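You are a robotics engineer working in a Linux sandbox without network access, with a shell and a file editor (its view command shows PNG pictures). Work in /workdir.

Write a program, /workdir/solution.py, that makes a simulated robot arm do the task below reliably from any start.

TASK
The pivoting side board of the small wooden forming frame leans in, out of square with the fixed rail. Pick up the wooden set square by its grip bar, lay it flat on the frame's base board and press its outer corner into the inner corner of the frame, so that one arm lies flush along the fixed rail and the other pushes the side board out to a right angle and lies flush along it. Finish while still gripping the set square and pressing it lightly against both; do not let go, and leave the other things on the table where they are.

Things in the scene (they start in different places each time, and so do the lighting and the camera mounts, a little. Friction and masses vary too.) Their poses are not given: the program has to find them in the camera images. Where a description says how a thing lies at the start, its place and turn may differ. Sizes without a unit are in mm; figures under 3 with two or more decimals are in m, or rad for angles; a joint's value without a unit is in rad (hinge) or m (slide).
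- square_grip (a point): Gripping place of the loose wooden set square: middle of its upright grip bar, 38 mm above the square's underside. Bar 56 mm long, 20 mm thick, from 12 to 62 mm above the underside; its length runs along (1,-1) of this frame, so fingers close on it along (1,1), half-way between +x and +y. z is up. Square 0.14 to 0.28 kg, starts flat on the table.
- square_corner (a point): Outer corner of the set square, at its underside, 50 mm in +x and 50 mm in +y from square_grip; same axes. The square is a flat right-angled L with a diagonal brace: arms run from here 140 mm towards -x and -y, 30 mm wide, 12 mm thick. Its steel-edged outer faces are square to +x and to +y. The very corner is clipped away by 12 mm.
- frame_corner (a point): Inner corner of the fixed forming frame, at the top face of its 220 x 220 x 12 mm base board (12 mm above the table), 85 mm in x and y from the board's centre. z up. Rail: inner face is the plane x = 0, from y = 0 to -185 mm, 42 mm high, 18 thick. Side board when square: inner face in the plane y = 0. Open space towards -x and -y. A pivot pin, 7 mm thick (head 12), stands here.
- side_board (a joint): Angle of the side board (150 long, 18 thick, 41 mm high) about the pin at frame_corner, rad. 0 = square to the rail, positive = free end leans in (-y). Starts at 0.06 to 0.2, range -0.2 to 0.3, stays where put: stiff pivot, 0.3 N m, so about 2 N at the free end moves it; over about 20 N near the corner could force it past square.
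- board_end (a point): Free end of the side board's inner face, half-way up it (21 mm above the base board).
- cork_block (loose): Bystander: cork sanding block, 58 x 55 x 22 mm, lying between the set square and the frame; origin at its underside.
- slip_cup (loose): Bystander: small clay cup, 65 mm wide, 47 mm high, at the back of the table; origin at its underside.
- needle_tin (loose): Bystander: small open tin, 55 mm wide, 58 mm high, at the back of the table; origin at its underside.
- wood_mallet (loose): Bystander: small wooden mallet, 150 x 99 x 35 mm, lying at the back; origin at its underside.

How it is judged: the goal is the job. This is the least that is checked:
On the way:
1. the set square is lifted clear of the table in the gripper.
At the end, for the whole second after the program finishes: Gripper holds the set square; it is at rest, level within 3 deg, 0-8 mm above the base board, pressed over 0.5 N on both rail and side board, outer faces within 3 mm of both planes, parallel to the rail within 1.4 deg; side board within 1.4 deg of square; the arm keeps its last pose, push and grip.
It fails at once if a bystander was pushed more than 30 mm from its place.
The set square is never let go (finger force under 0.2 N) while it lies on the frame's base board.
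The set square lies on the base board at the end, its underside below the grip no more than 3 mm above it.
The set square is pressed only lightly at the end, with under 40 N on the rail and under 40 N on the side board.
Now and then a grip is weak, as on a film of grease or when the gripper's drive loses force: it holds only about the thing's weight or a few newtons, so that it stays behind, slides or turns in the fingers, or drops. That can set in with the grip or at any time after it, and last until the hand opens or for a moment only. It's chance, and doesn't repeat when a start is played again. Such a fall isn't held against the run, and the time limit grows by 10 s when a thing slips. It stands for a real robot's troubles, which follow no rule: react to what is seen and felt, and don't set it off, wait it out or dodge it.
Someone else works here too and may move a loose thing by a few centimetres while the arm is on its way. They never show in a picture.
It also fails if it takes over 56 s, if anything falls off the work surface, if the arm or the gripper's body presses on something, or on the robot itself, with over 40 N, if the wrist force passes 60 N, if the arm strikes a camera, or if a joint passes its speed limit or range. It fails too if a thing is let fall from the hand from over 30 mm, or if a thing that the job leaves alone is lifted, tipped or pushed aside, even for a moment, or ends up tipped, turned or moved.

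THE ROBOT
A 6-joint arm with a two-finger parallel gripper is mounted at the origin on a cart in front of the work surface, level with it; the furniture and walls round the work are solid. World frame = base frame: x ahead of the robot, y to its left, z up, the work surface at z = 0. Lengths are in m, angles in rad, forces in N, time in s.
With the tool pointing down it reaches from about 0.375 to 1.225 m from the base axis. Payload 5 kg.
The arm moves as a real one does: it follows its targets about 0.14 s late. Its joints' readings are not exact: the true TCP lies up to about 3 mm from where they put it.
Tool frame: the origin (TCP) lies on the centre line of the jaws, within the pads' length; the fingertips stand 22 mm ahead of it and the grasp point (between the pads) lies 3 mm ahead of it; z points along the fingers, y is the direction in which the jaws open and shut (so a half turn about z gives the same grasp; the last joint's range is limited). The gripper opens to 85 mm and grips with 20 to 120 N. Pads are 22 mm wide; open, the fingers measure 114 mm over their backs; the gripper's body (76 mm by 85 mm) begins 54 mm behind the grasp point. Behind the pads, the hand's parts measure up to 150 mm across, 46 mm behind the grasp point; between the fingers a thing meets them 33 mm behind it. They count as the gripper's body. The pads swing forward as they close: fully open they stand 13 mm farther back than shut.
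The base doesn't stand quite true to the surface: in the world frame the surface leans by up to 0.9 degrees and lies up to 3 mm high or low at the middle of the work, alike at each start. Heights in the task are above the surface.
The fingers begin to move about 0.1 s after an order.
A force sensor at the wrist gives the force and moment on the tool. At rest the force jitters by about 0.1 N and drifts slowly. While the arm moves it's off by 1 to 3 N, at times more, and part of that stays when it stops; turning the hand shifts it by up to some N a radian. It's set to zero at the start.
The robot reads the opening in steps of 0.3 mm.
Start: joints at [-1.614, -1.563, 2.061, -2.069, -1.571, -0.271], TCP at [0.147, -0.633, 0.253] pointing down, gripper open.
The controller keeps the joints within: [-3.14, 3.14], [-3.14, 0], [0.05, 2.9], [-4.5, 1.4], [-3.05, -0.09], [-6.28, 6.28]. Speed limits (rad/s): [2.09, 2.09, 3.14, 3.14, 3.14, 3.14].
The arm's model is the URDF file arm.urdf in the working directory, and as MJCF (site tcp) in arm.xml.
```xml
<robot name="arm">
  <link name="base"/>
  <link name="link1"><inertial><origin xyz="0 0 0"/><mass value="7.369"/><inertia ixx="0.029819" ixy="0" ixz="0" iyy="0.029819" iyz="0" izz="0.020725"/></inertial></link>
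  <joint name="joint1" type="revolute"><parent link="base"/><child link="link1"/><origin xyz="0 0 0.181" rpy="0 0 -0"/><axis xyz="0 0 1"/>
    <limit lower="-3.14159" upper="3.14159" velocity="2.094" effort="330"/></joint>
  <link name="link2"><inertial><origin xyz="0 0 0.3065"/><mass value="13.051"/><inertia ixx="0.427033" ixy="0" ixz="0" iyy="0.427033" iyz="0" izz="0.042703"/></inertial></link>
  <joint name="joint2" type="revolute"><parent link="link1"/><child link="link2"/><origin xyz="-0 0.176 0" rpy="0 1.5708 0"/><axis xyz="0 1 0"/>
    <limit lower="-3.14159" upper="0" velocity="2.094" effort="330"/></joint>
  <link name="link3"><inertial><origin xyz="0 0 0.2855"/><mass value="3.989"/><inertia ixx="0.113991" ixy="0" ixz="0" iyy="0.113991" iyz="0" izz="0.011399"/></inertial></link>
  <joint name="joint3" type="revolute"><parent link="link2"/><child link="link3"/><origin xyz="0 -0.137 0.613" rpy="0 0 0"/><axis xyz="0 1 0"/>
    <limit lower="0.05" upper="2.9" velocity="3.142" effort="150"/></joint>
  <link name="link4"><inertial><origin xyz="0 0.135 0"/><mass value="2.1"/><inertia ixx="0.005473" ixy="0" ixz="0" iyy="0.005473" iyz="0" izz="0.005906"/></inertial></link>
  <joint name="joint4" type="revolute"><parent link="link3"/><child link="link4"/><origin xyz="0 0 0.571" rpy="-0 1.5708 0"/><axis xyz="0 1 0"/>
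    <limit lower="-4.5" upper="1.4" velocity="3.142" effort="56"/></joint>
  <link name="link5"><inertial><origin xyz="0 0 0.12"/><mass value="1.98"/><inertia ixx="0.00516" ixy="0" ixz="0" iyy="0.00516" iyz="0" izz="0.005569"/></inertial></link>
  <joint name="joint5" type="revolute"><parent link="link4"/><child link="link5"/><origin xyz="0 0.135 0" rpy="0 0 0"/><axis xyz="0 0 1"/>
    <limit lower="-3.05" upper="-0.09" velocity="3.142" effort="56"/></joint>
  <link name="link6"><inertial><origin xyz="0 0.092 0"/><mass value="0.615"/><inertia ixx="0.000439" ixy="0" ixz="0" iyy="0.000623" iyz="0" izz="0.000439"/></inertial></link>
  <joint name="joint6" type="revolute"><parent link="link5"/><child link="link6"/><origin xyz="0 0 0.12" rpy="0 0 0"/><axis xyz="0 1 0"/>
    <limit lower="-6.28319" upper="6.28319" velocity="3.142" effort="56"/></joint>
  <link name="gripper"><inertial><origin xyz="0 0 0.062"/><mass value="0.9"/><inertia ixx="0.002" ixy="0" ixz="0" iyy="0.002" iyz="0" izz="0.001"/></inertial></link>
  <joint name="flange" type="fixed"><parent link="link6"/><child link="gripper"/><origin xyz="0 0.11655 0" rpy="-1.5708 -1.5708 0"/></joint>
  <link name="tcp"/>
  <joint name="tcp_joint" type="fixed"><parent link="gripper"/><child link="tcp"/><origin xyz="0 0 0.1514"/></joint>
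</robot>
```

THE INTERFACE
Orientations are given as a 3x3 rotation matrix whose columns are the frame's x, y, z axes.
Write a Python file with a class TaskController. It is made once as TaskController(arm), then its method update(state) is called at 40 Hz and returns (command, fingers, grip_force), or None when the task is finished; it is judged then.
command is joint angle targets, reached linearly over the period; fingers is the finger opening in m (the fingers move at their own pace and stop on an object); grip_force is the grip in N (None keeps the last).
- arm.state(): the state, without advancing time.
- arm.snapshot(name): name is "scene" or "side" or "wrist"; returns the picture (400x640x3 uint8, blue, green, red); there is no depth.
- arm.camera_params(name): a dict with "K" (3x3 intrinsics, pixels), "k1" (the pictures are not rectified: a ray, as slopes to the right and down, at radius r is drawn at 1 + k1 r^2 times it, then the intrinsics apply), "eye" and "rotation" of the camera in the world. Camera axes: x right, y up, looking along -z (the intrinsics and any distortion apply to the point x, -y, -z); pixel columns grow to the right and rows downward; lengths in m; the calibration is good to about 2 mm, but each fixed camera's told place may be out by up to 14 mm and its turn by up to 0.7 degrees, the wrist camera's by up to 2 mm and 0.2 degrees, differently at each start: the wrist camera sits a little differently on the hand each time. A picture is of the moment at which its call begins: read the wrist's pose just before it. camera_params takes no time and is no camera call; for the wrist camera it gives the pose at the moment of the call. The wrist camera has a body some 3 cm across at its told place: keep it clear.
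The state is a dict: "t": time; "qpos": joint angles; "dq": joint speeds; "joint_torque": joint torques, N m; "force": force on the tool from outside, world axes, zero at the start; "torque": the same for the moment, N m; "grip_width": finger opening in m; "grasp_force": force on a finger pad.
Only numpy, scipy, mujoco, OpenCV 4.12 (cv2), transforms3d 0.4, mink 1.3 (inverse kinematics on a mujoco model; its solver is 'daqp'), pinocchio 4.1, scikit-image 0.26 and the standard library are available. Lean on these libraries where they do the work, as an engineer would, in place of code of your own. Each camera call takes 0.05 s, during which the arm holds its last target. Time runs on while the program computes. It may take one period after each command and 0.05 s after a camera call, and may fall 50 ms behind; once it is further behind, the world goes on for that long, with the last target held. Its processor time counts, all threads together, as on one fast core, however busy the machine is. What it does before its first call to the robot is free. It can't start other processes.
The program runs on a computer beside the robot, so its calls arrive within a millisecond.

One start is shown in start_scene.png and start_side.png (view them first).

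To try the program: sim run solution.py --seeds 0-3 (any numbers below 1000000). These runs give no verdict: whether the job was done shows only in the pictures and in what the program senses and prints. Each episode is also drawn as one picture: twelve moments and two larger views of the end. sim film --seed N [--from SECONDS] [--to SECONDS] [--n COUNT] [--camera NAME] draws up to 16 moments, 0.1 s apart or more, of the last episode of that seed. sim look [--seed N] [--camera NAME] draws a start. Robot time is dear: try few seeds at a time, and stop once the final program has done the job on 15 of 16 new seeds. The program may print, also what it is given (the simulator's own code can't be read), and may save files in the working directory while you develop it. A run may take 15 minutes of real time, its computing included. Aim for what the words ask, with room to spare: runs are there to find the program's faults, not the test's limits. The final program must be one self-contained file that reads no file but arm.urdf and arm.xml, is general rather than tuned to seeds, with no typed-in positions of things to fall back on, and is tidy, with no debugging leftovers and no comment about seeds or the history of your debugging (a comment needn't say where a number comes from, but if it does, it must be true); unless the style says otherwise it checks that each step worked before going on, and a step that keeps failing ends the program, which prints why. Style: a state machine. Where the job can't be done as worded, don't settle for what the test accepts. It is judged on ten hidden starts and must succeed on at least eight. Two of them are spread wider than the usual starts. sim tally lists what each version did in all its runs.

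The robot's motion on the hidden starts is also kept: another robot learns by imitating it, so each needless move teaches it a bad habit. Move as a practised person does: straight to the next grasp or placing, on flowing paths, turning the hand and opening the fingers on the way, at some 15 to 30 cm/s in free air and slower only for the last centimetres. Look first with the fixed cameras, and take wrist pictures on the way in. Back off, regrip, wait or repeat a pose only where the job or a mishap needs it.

View /workdir/start_scene.png

View /workdir/start_side.png

```bash
cd /workdir; ls -la; cat arm.xml; sim --help; nproc
```

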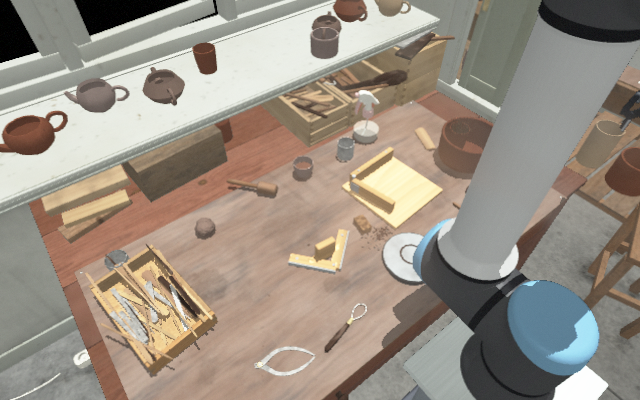

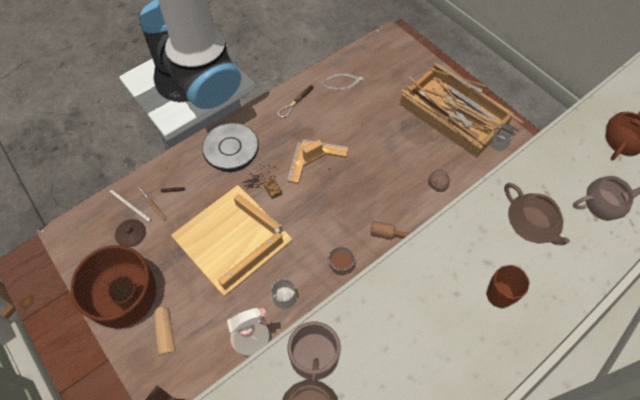

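```text
total 828
drwxr-xr-x  3 agent agent   4096 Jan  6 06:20 .
drwxr-xr-x 23 root  root    4096 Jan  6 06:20 ..
-rw-r--r--  1 agent agent   2861 Jan  1  1970 arm.urdf
-rw-r--r--  1 agent agent   1916 Jan  1  1970 arm.xml
drwxr-xr-x  2 agent agent   4096 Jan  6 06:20 pics
-rw-r--r--  1 agent agent 401743 Jan  1  1970 start_scene.png
-rw-r--r--  1 agent agent 419741 Jan  1  1970 start_side.png
<mujoco model="arm">
  <compiler angle="radian" eulerseq="XYZ"/>
  <worldbody>
    <body name="link1" pos="0 0 0.181" euler="0 0 -0">
      <joint name="joint1" axis="0 0 1" range="-3.14159 3.14159" armature="7.38"/>
      <inertial pos="0 0 0" mass="7.369" fullinertia="0.029819 0.029819 0.020725 0 0 0"/>
      <body name="link2" pos="-0 0.176 0" euler="0 1.5708 0">
        <joint name="joint2" axis="0 1 0" range="-3.14159 0" armature="7.38"/>
        <inertial pos="0 0 0.3065" mass="13.051" fullinertia="0.427033 0.427033 0.042703 0 0 0"/>
        <body name="link3" pos="0 -0.137 0.613" euler="0 0 0">
          <joint name="joint3" axis="0 1 0" range="0.05 2.9" armature="2.77"/>
          <inertial pos="0 0 0.2855" mass="3.989" fullinertia="0.113991 0.113991 0.011399 0 0 0"/>
          <body name="link4" pos="0 0 0.571" euler="-0 1.5708 0">
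            <joint name="joint4" axis="0 1 0" range="-4.5 1.4" armature="0.847"/>
            <inertial pos="0 0.135 0" mass="2.1" fullinertia="0.005473 0.005473 0.005906 0 0 0"/>
            <body name="link5" pos="0 0.135 0" euler="0 0 0">
              <joint name="joint5" axis="0 0 1" range="-3.05 -0.09" armature="0.839"/>
              <inertial pos="0 0 0.12" mass="1.98" fullinertia="0.00516 0.00516 0.005569 0 0 0"/>
              <body name="link6" pos="0 0 0.12" euler="0 0 0">
                <joint name="joint6" axis="0 1 0" range="-6.28319 6.28319" armature="0.833"/>
                <inertial pos="0 0.092 0" mass="0.615" fullinertia="0.000439 0.000623 0.000439 0 0 0"/>
                <body name="gripper" pos="0 0.11655 0" euler="-1.5708 -1.5708 0">
                  <inertial pos="0 0 0.062" mass="0.9" diaginertia="0.002 0.002 0.001"/>
                  <site name="tcp" pos="0 0 0.1514"/>
                </body>
              </body>
            </body>
          </body>
        </body>
      </body>
    </body>
  </worldbody>
</mujoco>usage: sim [-h] {run,look,film,tally} ...

positional arguments:
  {run,look,film,tally}

options:
  -h, --help            show this help message and exit
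4
```

```bash
cd /workdir; sim run --help; sim look --help; sim film --help; sim tally --help; ls pics; sim look --seed 1; sim look --seed 1 --camera wrist; ls pics
```

```text
usage: sim run [-h] [--seeds SEEDS] [--film] program

positional arguments:
  program

options:
  -h, --help     show this help message and exit
  --seeds SEEDS
  --film
usage: sim look [-h] [--seed SEED] [--camera CAMERA]

options:
  -h, --help       show this help message and exit
  --seed SEED
  --camera CAMERA
usage: sim film [-h] [--seed SEED] [--from START] [--to STOP] [--n N]
                [--camera CAMERA]

options:
  -h, --help       show this help message and exit
  --seed SEED
  --from START
  --to STOP
  --n N
  --camera CAMERA
usage: sim tally [-h] [program]

positional arguments:
  program

options:
  -h, --help  show this help message and exit
picture: /workdir/pics/look_1.png
picture: /workdir/pics/look_2.png
look_1.png
look_2.png
```

View /workdir/pics/look_1.png

View /workdir/pics/look_2.png

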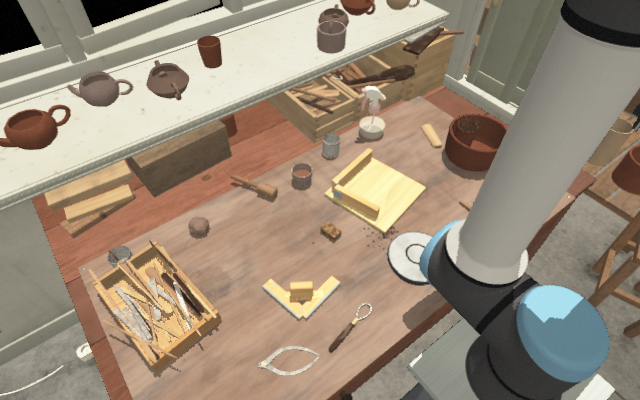

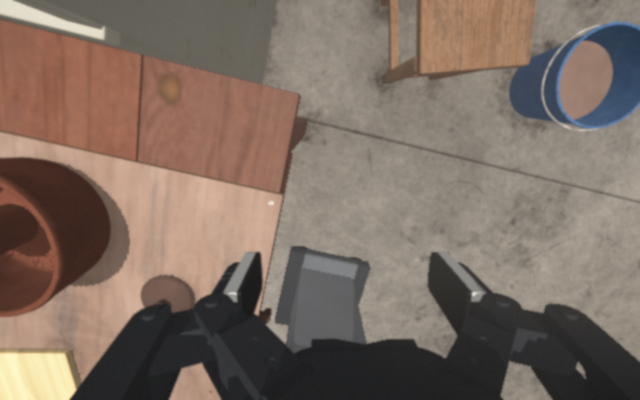

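```bash
cd /workdir; mkdir -p dev/start; cat > dev/probe.py <<'E'
import numpy as np, pickle, os, glob
class TaskController:
    def __init__(s, arm):
        s.arm=arm
        d={'state':arm.state()}
        for n in ('scene','side','wrist'):
            d[n+'_p']=arm.camera_params(n); d[n]=arm.snapshot(n)
        k=len(glob.glob('/workdir/dev/start/*.pkl'))
        pickle.dump(d,open('/workdir/dev/start/%03d.pkl'%k,'wb'))
        if k<2: print({a:b for a,b in d.items() if a.endswith('_p') or a=='state'})
    def update(s,st): return None
E
time sim run dev/probe.py --seeds 0-7; ls dev/start
```

```text
seed 0: ran (1.45 s)
  peaks (forces smoothed over 0.04 s; joint_speed as a share of its limit): {'wrist_N': 0.03, 'joint_speed': 0.0}
  printed:
    {'state': {'t': 0.0, 'qpos': array([-1.61400274, -1.5633014 ,  2.06120528, -2.06879898, -1.57080077,
           -0.27100741]), 'dq': array([ 1.49557106e-04, -1.74745168e-05, -9.62506715e-04, -4.48738482e-04,
           -1.05341361e-03,  9.48816388e-05]), 'joint_torque': array([-2.32672722e-01, -4.20107157e+01, -4.15463060e+01, -4.12651179e+00,
           -1.34494676e-02,  1.71335751e-03]), 'force': array([0., 0., 0.]), 'torque': array([-4.41592719e-05, -6.21335064e-04,  3.75852042e-04]), 'grasp_force': 0.0, 'grip_width': 0.08544900000000001}, 'scene_p': {'K': array([[410.8378094 ,   0.        , 313.99076976],
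           [  0.        , 410.8378094 , 198.05485133],
           [  0.        ,   0.        ,   1.        ]]), 'k1': 0.016747415611201296, 'eye': array([0.0044994 , 0.48515256, 0.93793914]), 'rotation': array([[-0.63874615,  0.58293041, -0.50219069],
           [-0.7690063 , -0.50500868,  0.39191267],
           [-0.02515285,  0.63652052,  0.77084951]])}, 'side_p': {'K': array([[520.36288591,   0.        , 322.11859278],
           [  0.        , 520.36288591, 199.41436838],
           [  0.        ,   0.        ,   1.        ]]), 'k1': -0.11113632373388976, 'eye': array([ 1.12645718, -0.36198354,  1.17839204]), 'rotation': array([[ 0.60941374, -0.67965517,  0.40826921],
           [ 0.79283364,  0.52593437, -0.30790885],
           [-0.00545097,  0.51133344,  0.85936511]])}, 'wrist_p': {'K': array([[282.50371821,   0.        , 320.20833387],
           [  0.        , 282.50371821, 201.49210786],
           [  0.        ,   0.        ,   1.        ]]), 'k1': -0.0048995964163672185, 'eye': array([ 0.17747492, -0.70037321,  0.37341607]), 'rotation': array([[-0.97430396,  0.21527743,  0.06623756],
           [-0.22523292, -0.93301097, -0.28064331],
           [ 0.0013842 , -0.28835077,  0.95752385]])}}
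seed 1: ran (1.45 s)
  peaks (forces smoothed over 0.04 s; joint_speed as a share of its limit): {'wrist_N': 0.03, 'joint_speed': 0.0}
  printed:
    {'state': {'t': 0.0, 'qpos': array([-1.61399929, -1.56329825,  2.06120048, -2.06880241, -1.5707998 ,
           -0.27099831]), 'dq': array([-0.00038671,  0.00036056, -0.00084813, -0.00015826,  0.00043885,
            0.00077153]), 'joint_torque': array([-2.31767572e-01, -4.20161892e+01, -4.15442401e+01, -4.12589191e+00,
           -8.83702708e-03,  3.93072630e-03]), 'force': array([0., 0., 0.]), 'torque': array([0.00720163, 0.00480081, 0.00271365]), 'grasp_force': 0.0, 'grip_width': 0.08544900000000001}, 'scene_p': {'K': array([[410.8378094 ,   0.        , 313.99076976],
           [  0.        , 410.8378094 , 198.05485133],
           [  0.        ,   0.        ,   1.        ]]), 'k1': 0.016747415611201296, 'eye': array([0.02413894, 0.50590044, 0.93308722]), 'rotation': array([[-0.59414826,  0.6093227 , -0.52508446],
           [-0.80424637, -0.46077879,  0.37532743],
           [-0.01325226,  0.64529741,  0.76381649]])}, 'side_p': {'K': array([[520.36288591,   0.        , 322.11859278],
           [  0.        , 520.36288591, 199.41436838],
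           [  0.        ,   0.        ,   1.        ]]), 'k1': -0.11113632373388976, 'eye': array([ 1.14422574, -0.35795261,  1.20260502]), 'rotation': array([[ 0.58419204, -0.70303827,  0.4055328 ],
           [ 0.81160493,  0.50857883, -0.28748046],
           [-0.00413564,  0.49707621,  0.86769703]])}, 'wrist_p': {'K': array([[282.50371821,   0.        , 320.20833387],
           [  0.        , 282.50371821, 201.49210786],
           [  0.        ,   0.        ,   1.        ]]), 'k1': -0.0048995964163672185, 'eye': array([ 0.17747607, -0.70037312,  0.37341747]), 'rotation': array([[-0.97430396,  0.21527743,  0.06623756],
           [-0.22523292, -0.93301097, -0.28064331],
           [ 0.0013842 , -0.28835077,  0.95752385]])}}
seed 2: ran (1.45 s)
  peaks (forces smoothed over 0.04 s; joint_speed as a share of its limit): {'wrist_N': 0.03, 'joint_speed': 0.0}
seed 3: ran (1.45 s)
  peaks (forces smoothed over 0.04 s; joint_speed as a share of its limit): {'wrist_N': 0.03, 'joint_speed': 0.0}
seed 4: ran (1.45 s)
  peaks (forces smoothed over 0.04 s; joint_speed as a share of its limit): {'wrist_N': 0.03, 'joint_speed': 0.0}
seed 5: ran (1.45 s)
  peaks (forces smoothed over 0.04 s; joint_speed as a share of its limit): {'wrist_N': 0.03, 'joint_speed': 0.0}
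seed 6: ran (1.45 s)
  peaks (forces smoothed over 0.04 s; joint_speed as a share of its limit): {'wrist_N': 0.03, 'joint_speed': 0.0}
seed 7: ran (1.45 s)
  peaks (forces smoothed over 0.04 s; joint_speed as a share of its limit): {'wrist_N': 0.03, 'joint_speed': 0.0}
8 run
000.pkl
001.pkl
002.pkl
003.pkl
004.pkl
005.pkl
006.pkl
007.pkl

real	0m41.702s
user	0m0.046s
sys	0m0.071s
```

```bash
cd /workdir; cat > dev/ortho.py <<'E'
import numpy as np, cv2, pickle, glob
def proj(p,P):
    c=(P-p['eye'])@p['rotation']; x=c[...,0]/-c[...,2]; y=c[...,1]/c[...,2]
    f=1+p['k1']*(x*x+y*y); K=p['K']
    return np.stack([K[0,0]*x*f+K[0,2],K[1,1]*y*f+K[1,2]],-1)
def ortho(img,p,z=0.012,res=0.002,x0=0.25,x1=1.05,y0=-0.6,y1=0.6):
    X,Y=np.meshgrid(np.arange(x1,x0,-res),np.arange(y1,y0,-res),indexing='ij')
    uv=proj(p,np.stack([X,Y,X*0+z],-1)).astype(np.float32)
    return cv2.remap(img,uv[...,0],uv[...,1],cv2.INTER_CUBIC)
if __name__=='__main__':
    fs=sorted(glob.glob('dev/start/*.pkl'))
    for k in range(2):
        rows=[]
        for f in fs[4*k:4*k+4]:
            d=pickle.load(open(f,'rb'))
            rows.append(np.hstack([ortho(d[n],d[n+'_p']) for n in('scene','side')]))
        cv2.imwrite(f'dev/o{k}.png',np.vstack(rows))
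E
python3 dev/ortho.py
```

View /workdir/dev/o0.png

View /workdir/dev/o1.png

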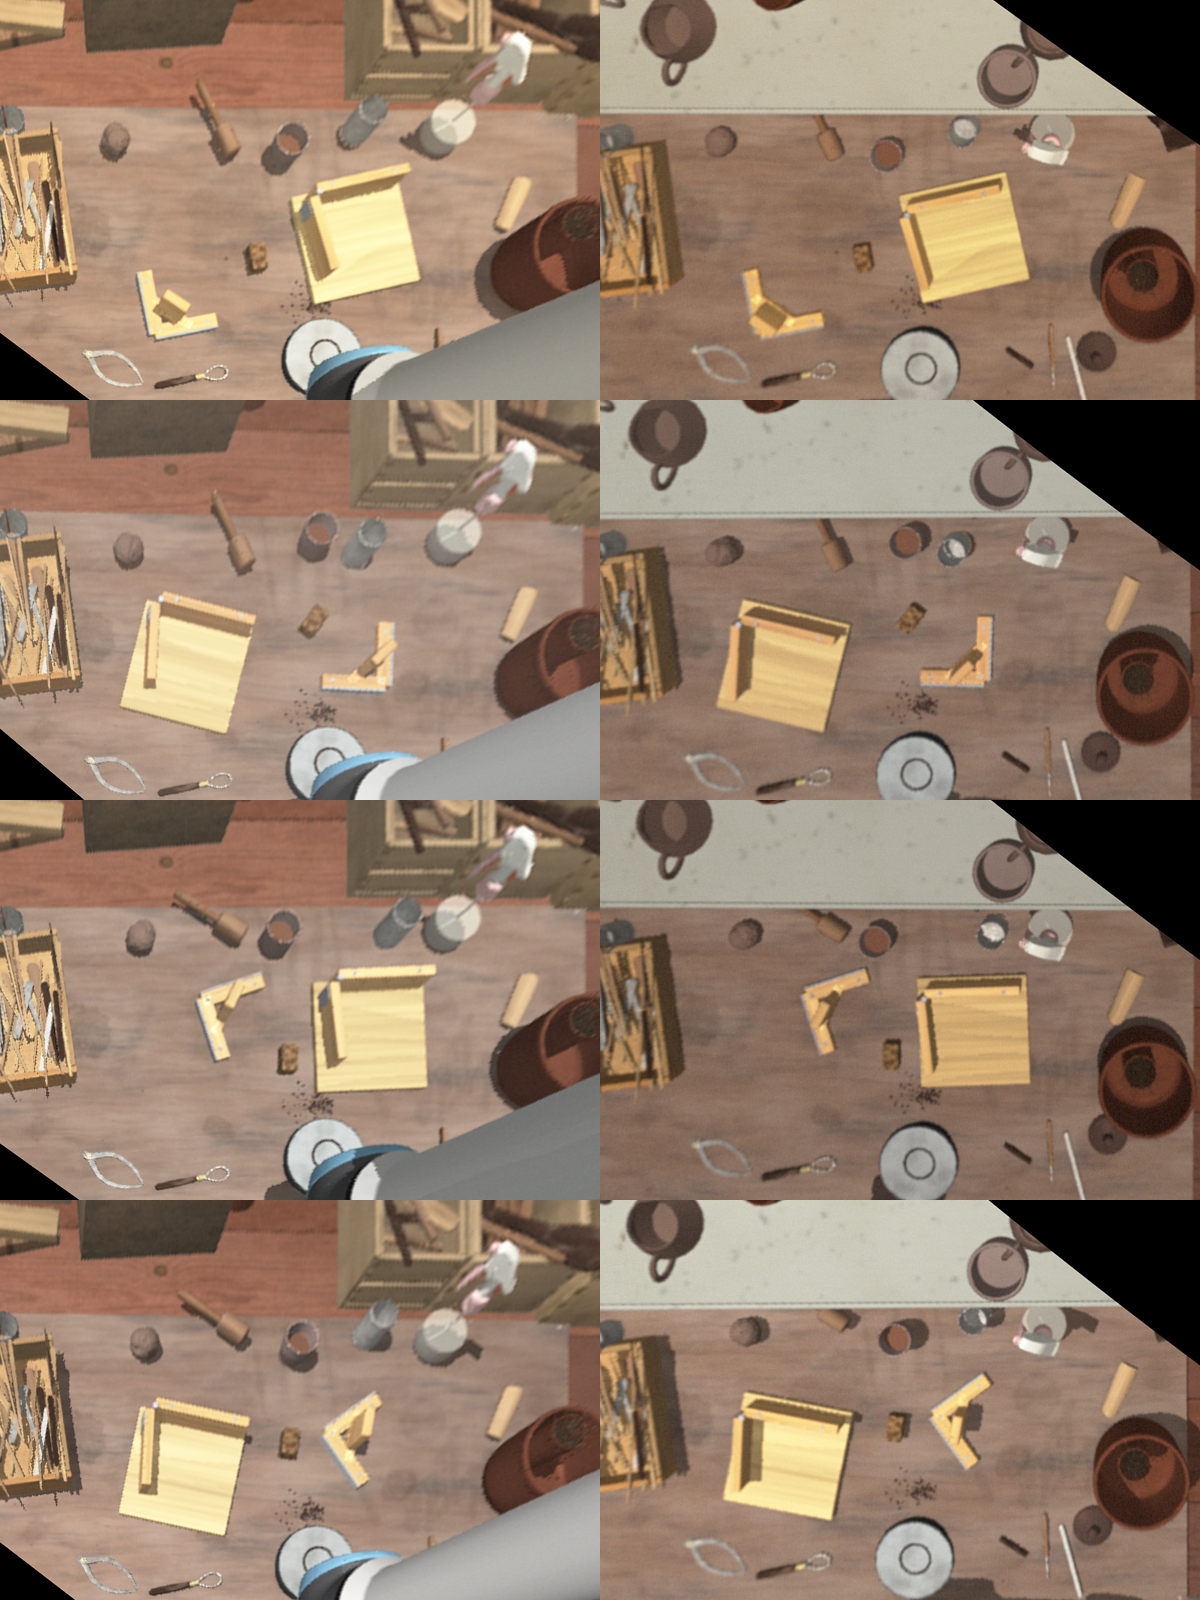

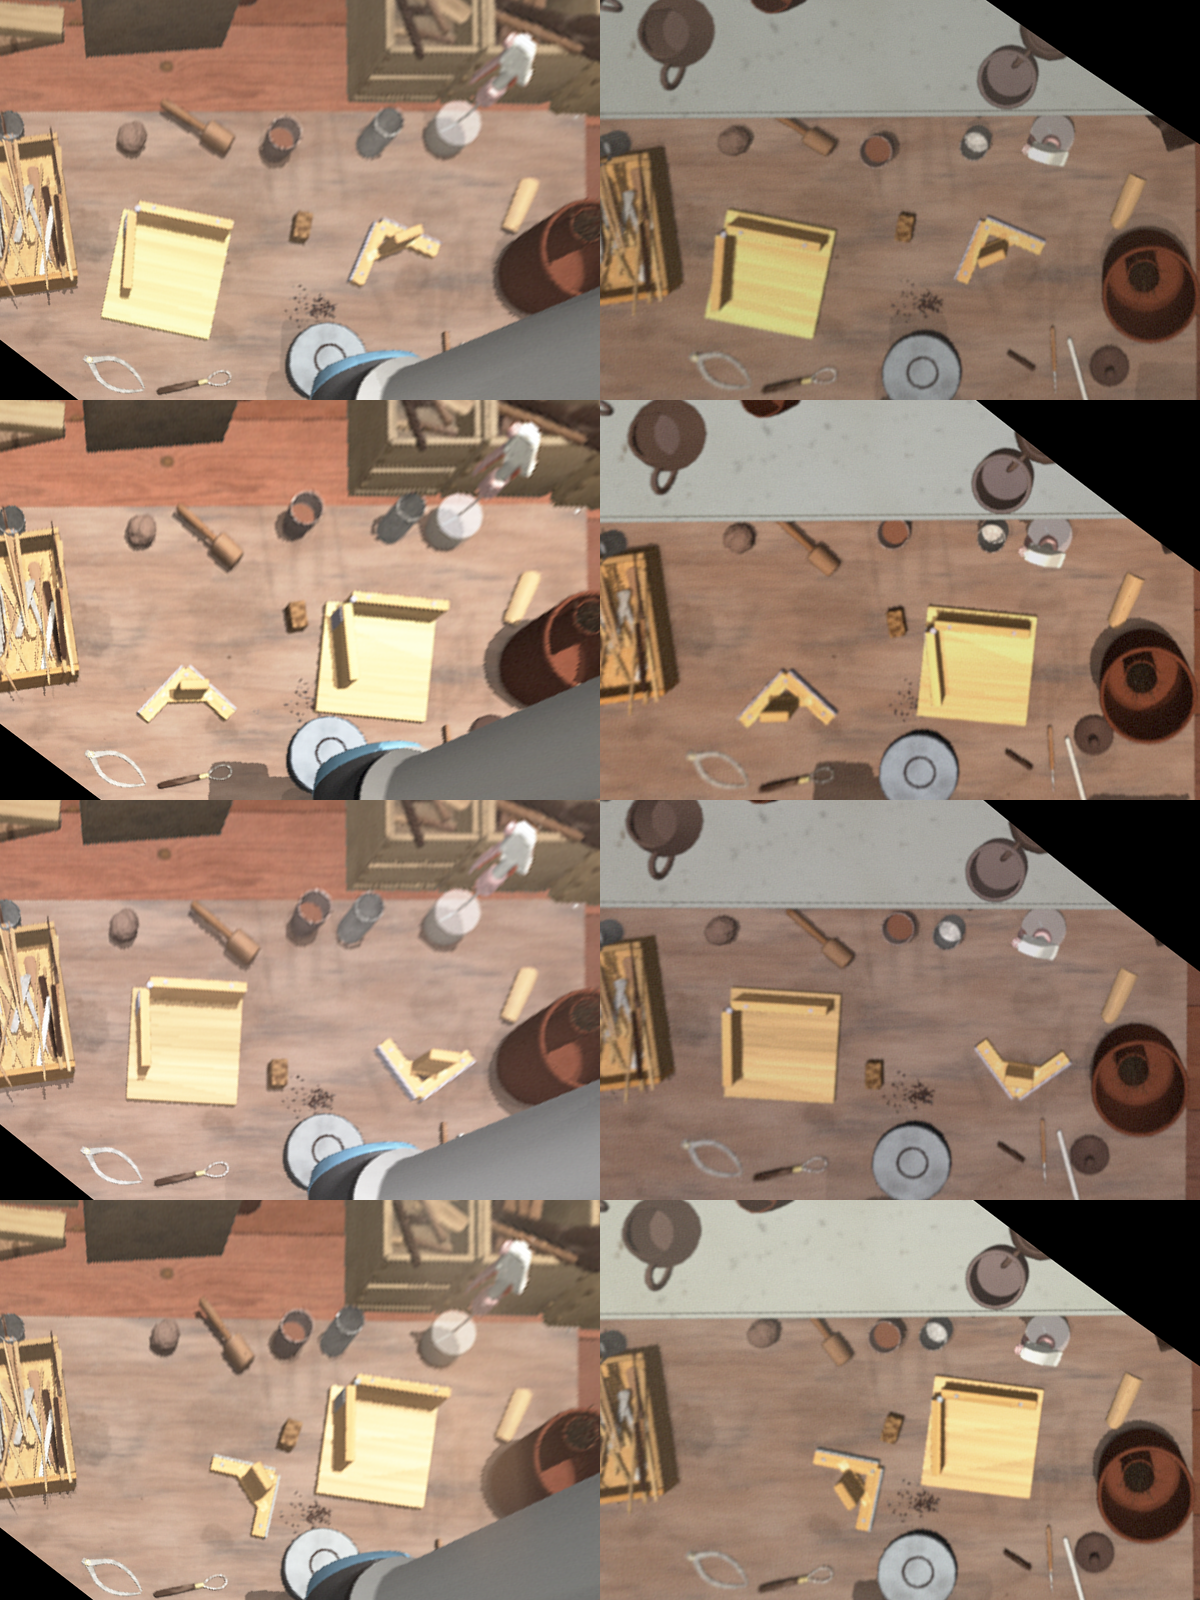

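```bash
cd /workdir; cat > dev/feat.py <<'E'
import sys; sys.path.insert(0,'dev')
from ortho import *
fs=sorted(glob.glob('dev/start/*.pkl'))
rows=[]
for k in (1,3,5,6):
    d=pickle.load(open(fs[k],'rb'))
    r=[]
    for n in('scene','side'):
        o=ortho(d[n],d[n+'_p']).astype(np.float32)
        b,g,rr=cv2.split(o)
        f=(g-b)
        print(n,np.median(o[150:300,100:500].reshape(-1,3),0),np.percentile(f[150:300,100:500],[10,50,70,90,97]))
        r.append(np.clip(f*2.2,0,255))
    rows.append(np.hstack(r))
cv2.imwrite('dev/f.png',np.vstack(rows))
E
python3 dev/feat.py; python3 -c "
import pickle,numpy as np,mujoco
d=pickle.load(open('dev/start/000.pkl','rb'))
m=mujoco.MjModel.from_xml_path('arm.xml');D=mujoco.MjData(m);D.qpos[:]=d['state']['qpos'];mujoco.mj_kinematics(m,D)
R=D.site_xmat[0].reshape(3,3);p=D.site_xpos[0];print(p,R);print(R.T@(d['wrist_p']['eye']-p),R.T@d['wrist_p']['rotation'])"
```

View /workdir/dev/f.png

```text
scene [133. 149. 174.] [13. 16. 18. 53. 56.]
side [101. 116. 142.] [12. 16. 18. 57. 63.]
scene [124. 140. 166.] [12. 16. 17. 56. 65.]
side [111. 128. 157.] [14. 18. 20. 69. 75.]
scene [150. 174. 211.] [20. 24. 26. 46. 57.]
side [102. 124. 160.] [19. 22. 24. 72. 76.]
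scene [149. 166. 197.] [14. 17. 19. 50. 54.]
side [105. 118. 145.] [10. 14. 16. 52. 58.]
[ 0.14678673 -0.63322686  0.2533423 ] [[ 2.25833944e-01 -9.74165812e-01 -1.12166014e-05]
 [-9.74165808e-01 -2.25833942e-01 -9.70914994e-05]
 [ 9.20501301e-05  3.28533858e-05 -9.99999995e-01]]
[ 0.07235334 -0.01472866 -0.12006899] [[-6.16570637e-04  9.57497791e-01  2.88439943e-01]
 [ 9.99998897e-01  9.80162824e-04 -1.11612067e-03]
 [-1.35140118e-03  2.88438937e-01 -9.57497339e-01]]
[ WARN:0@4.432] global loadsave.cpp:1063 imwrite_ Unsupported depth image for selected encoder is fallbacked to CV_8U.
```

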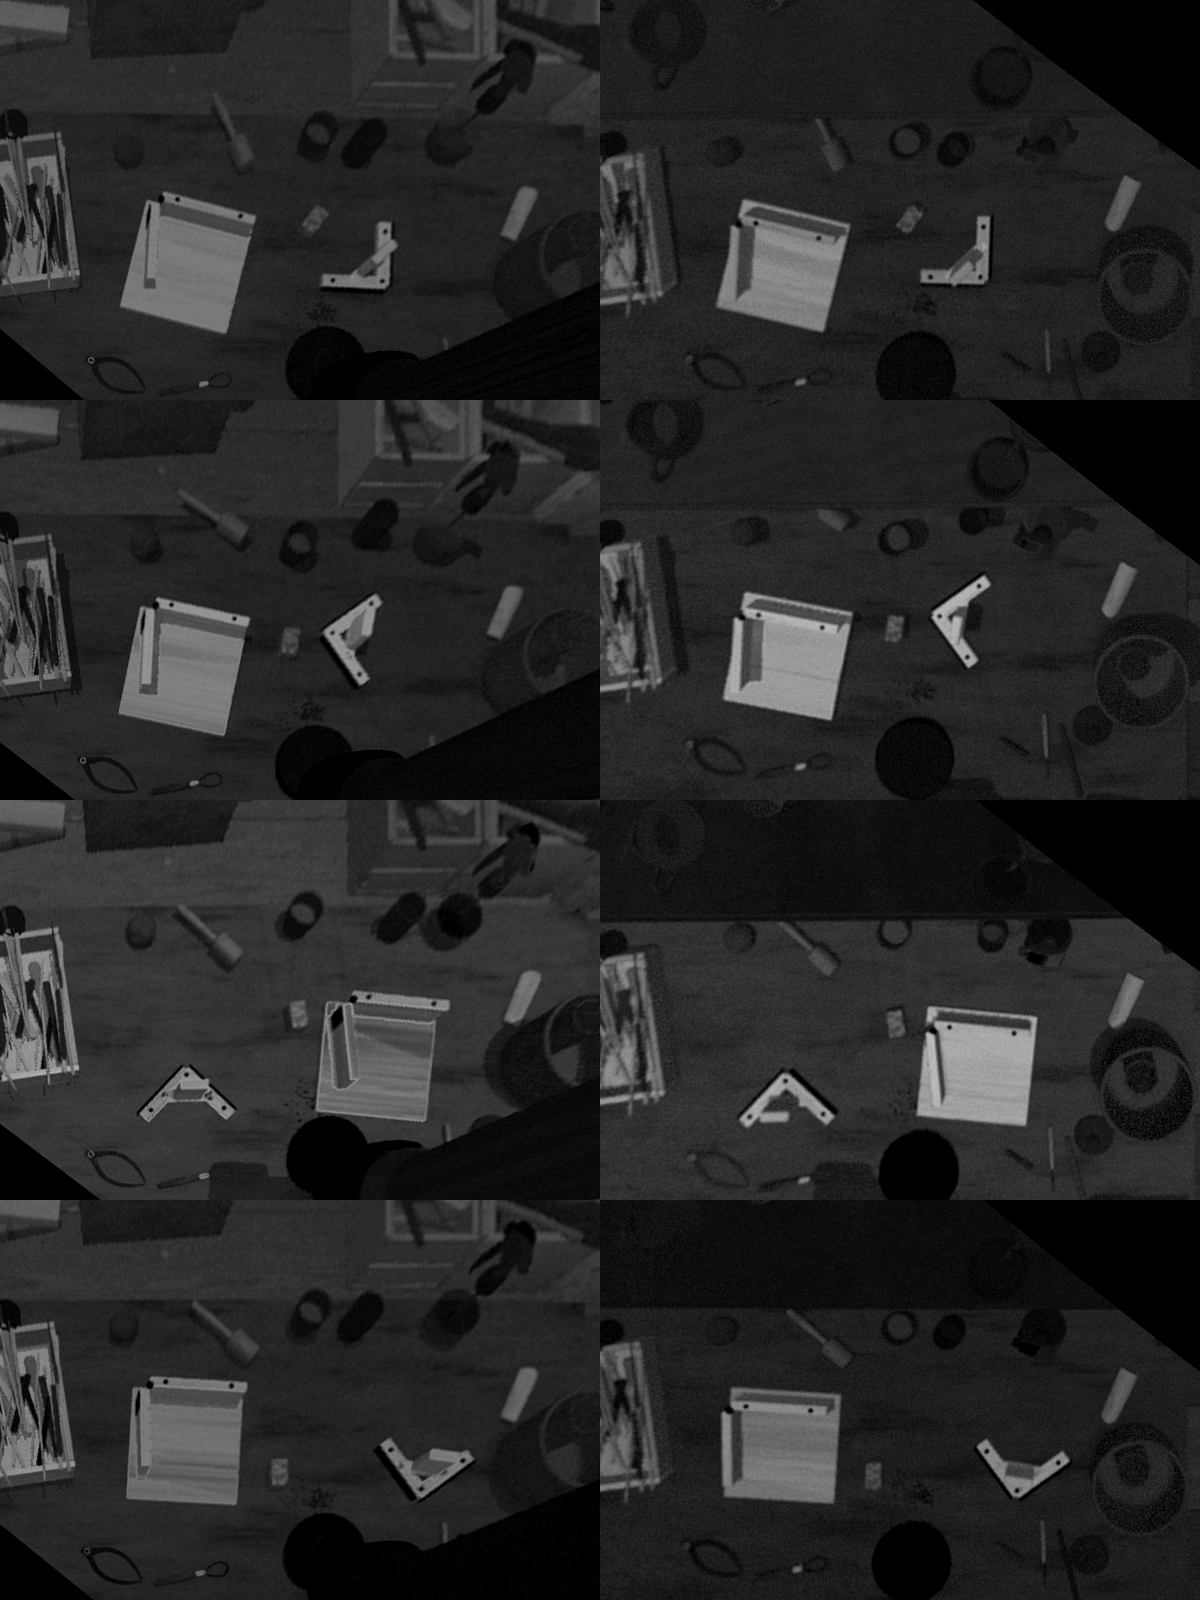

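```bash
cd /workdir; cat > dev/coarse.py <<'E'
import sys; sys.path.insert(0,'/workdir/dev')
import numpy as np, cv2, pickle, glob, time
def proj(p,P):
    c=(P-p['eye'])@p['rotation']; x=c[...,0]/-c[...,2]; y=c[...,1]/c[...,2]
    f=1+p['k1']*(x*x+y*y); K=p['K']
    return np.stack([K[0,0]*x*f+K[0,2],K[1,1]*y*f+K[1,2]],-1)
RES=.005
X,Y=np.meshgrid(np.arange(.2,1.0,RES),np.arange(-.62,.62,RES),indexing='ij')
def woodmap(img,p):
    uv=proj(p,np.stack([X,Y,X*0+.012],-1)).astype(np.float32)
    o=cv2.remap(img,uv[...,0],uv[...,1],cv2.INTER_LINEAR).astype(np.float32)
    f=o[...,1]-o[...,0]
    m=np.median(f[40:110,50:200])
    return np.clip((f-m-6)/14,0,1)
def templ(kind,a):
    n=30 if kind=='sq' else 38
    x,y=np.mgrid[-n:n+1,-n:n+1]*RES
    u,v=np.cos(a)*x+np.sin(a)*y,-np.sin(a)*x+np.cos(a)*y
    if kind=='sq': ins=(u<.05)&(v<.05)&(u>-.09)&(v>-.09)&((u>.02)|(v>.02)); free=np.hypot(u,v)<.04
    else: ins=(abs(u)<.11)&(abs(v)<.11); free=ins&False
    ring=(cv2.dilate(ins.astype(np.uint8),cv2.getStructuringElement(cv2.MORPH_ELLIPSE,(11,11)))>0)&~ins&~free
    return (ins/ins.sum()-ring/ring.sum()).astype(np.float32)
def find(w,kind,angs):
    best=(-1,)
    for a in angs:
        r=cv2.filter2D(w,-1,templ(kind,a),borderType=cv2.BORDER_CONSTANT)
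        i=np.unravel_index(r.argmax(),r.shape)
        if r[i]>best[0]: best=(r[i],X[i],Y[i],a)
    return np.array(best)
if __name__=='__main__':
  for f in sorted(glob.glob('dev/start/*.pkl')):
    d=pickle.load(open(f,'rb'))
    for n in('scene','side'):
        t=time.time();w=woodmap(d[n],d[n+'_p'])
        print(n,find(w,'sq',np.radians(np.arange(-180,180,8))).round(3),find(w,'fr',np.radians(np.arange(-44,45,4))).round(3),round(time.time()-t,2))
E
python3 dev/coarse.py
cat > dev/explore.py <<'E'
import numpy as np, cv2, pickle, glob, mujoco, mink
from scipy.spatial.transform import Rotation as Rot
E
sed -n '2,/^if __name__/p' dev/coarse.py | head -n -1 >> dev/explore.py
cat >> dev/explore.py <<'E'
def wrap(a): return (a+np.pi)%(2*np.pi)-np.pi
class TaskController:
    def __init__(s,arm):
        s.arm=arm; s.m=mujoco.MjModel.from_xml_path('arm.xml'); s.c=mink.Configuration(s.m)
        s.task=mink.FrameTask('tcp','site',1,1); s.log=[]; s.pics=[]; s.g=s.run(); s.f=.085
    def ik(s,p):
        R=Rot.from_euler('z',p[3]).as_matrix()@np.diag([1,-1,-1.])
        s.task.set_target(mink.SE3.from_rotation_and_translation(mink.SO3.from_matrix(R),p[:3]))
        for _ in range(3): s.c.integrate_inplace(mink.solve_ik(s.c,[s.task],1.,'daqp',1e-9),1.)
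        return s.c.q.copy()
    def snap(s,tag):
        st=s.arm.state();p=s.arm.camera_params('wrist');s.pics.append((tag,st,p,s.arm.snapshot('wrist')))
    def move(s,g,T,polar=False,snaps=()):
        a=s.p.copy();g=np.array(g,float);n=int(T*40)
        for i in range(1,n+1):
            u=i/n;u=u**3*(10-15*u+6*u*u);p=a+u*(g-a)
            if polar:
                r=np.hypot(*a[:2])*(1-u)+np.hypot(*g[:2])*u;t=np.arctan2(a[1],a[0])*(1-u)+np.arctan2(g[1],g[0])*u
                p[:2]=r*np.cos(t),r*np.sin(t)
            s.p=p;yield
            if i in [int(k*n) for k in snaps]: s.snap('mv')
    def wait(s,T):
        for i in range(int(T*40)): yield
    def run(s):
        s.c.update(s.st['qpos']);T=s.c.get_transform_frame_to_world('tcp','site').as_matrix()
        s.p=np.r_[T[:3,3],np.arctan2(T[1,0],T[0,0])]
        S=[];F=[]
        for n in('scene','side'):
            w=woodmap(s.arm.snapshot(n),s.arm.camera_params(n))
            S.append(find(w,'sq',np.radians(np.arange(-180,180,4))));F.append(find(w,'fr',np.radians(np.arange(-44,45,2))))
        S=np.mean(S,0);F=np.mean(F,0);print(S,F)
        y=wrap(S[3]-np.pi/4)
        yield from s.move([F[1],F[2],.25,F[3]-np.pi/4],3,True,(.5,.7))
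        yield from s.wait(.4);s.snap('frame')
        yield from s.move([S[1],S[2],.2,y],3,False,(.5,.7))
        yield from s.wait(.4);s.snap('h200')
        s.f=.06
        yield from s.move([S[1],S[2],.12,y],1)
        yield from s.wait(.4);s.snap('h120')
        yield from s.move([S[1],S[2],.09,y],1)
        yield from s.wait(.4);s.snap('h90')
        pickle.dump((s.pics,s.log,S,F),open('/workdir/dev/ex%d.pkl'%len(glob.glob('/workdir/dev/ex*.pkl')),'wb'))
    def update(s,st):
        s.st=st
        try: next(s.g)
        except StopIteration: return None
        s.log.append((st,s.p.copy()))
        return s.ik(s.p),s.f,60
E
sim run dev/explore.py --seeds 2-3
python3 -c "
import pickle,numpy as np,cv2
for k in (0,1):
  P=pickle.load(open(f'dev/ex{k}.pkl','rb'))[0]
  im=[p[3] for p in P]
  cv2.imwrite(f'dev/e{k}.png',np.vstack([np.hstack(im[i:i+2]) for i in range(0,8,2)]))"
```

```text
scene [0.842 0.43  0.26  1.745] [ 0.787  0.575 -0.11   0.209] 0.8
side [0.899 0.435 0.25  1.745] [ 0.902  0.575 -0.125  0.209] 0.61
scene [ 0.792  0.525 -0.135 -3.142] [ 0.762  0.51   0.23  -0.279] 0.72
side [ 0.846  0.535 -0.13  -3.142] [ 0.817  0.52   0.235 -0.279] 0.67
scene [0.839 0.63  0.145 0.349] [ 0.702  0.575 -0.14   0.07 ] 0.57
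side [0.831 0.635 0.135 0.349] [ 0.893  0.59  -0.145  0.07 ] 0.63
scene [ 0.853  0.575 -0.11   0.628] [ 0.774  0.51   0.235 -0.209] 0.6
side [ 0.899  0.61  -0.125  0.628] [ 0.863  0.54   0.225 -0.209] 0.61
scene [ 0.761  0.55  -0.18  -0.349] [ 0.756  0.495  0.27  -0.209] 0.67
side [ 0.777  0.55  -0.19  -0.349] [ 0.781  0.5    0.26  -0.209] 0.63
scene [ 0.768  0.455  0.225 -0.768] [ 0.61  0.51 -0.15 -0.14] 0.67
side [ 0.772  0.44   0.23  -0.768] [ 0.835  0.52  -0.155 -0.07 ] 0.67
scene [ 0.769  0.52  -0.25   2.164] [ 0.74   0.555  0.23  -0.07 ] 0.62
side [ 0.85   0.52  -0.24   2.164] [ 0.844  0.56   0.235 -0.07 ] 0.66
scene [ 0.781  0.475  0.1   -1.745] [ 0.719  0.54  -0.15  -0.14 ] 0.66
side [ 0.853  0.485  0.095 -1.745] [ 0.889  0.575 -0.165 -0.14 ] 0.71
seed 2: ran (12.89 s, 1.49 s of it while the program computed)
  peaks (forces smoothed over 0.04 s; joint_speed as a share of its limit): {'wrist_N': 4.77, 'joint_speed': 0.5}; upsets: ['square was moved 19 mm at 7.6 s']
  printed:
    [ 0.87773278  0.5925     -0.1175      0.62831853] [ 0.8195138   0.525       0.23       -0.20943951]
seed 3: ran (12.52 s, 1.12 s of it while the program computed)
  peaks (forces smoothed over 0.04 s; joint_speed as a share of its limit): {'wrist_N': 2.97, 'joint_speed': 0.32}; upsets: ['square was moved 25 mm at 6.0 s']
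  printed:
    [0.86807764 0.635      0.14       0.27925268] [ 0.82295677  0.585      -0.1425      0.03490659]
seed 2 drawn, picture: /workdir/pics/film_10_2.png
seed 3 drawn, picture: /workdir/pics/film_10_3.png
2 run
```

View /workdir/dev/e0.png

View /workdir/dev/e1.png

View /workdir/pics/film_10_2.png

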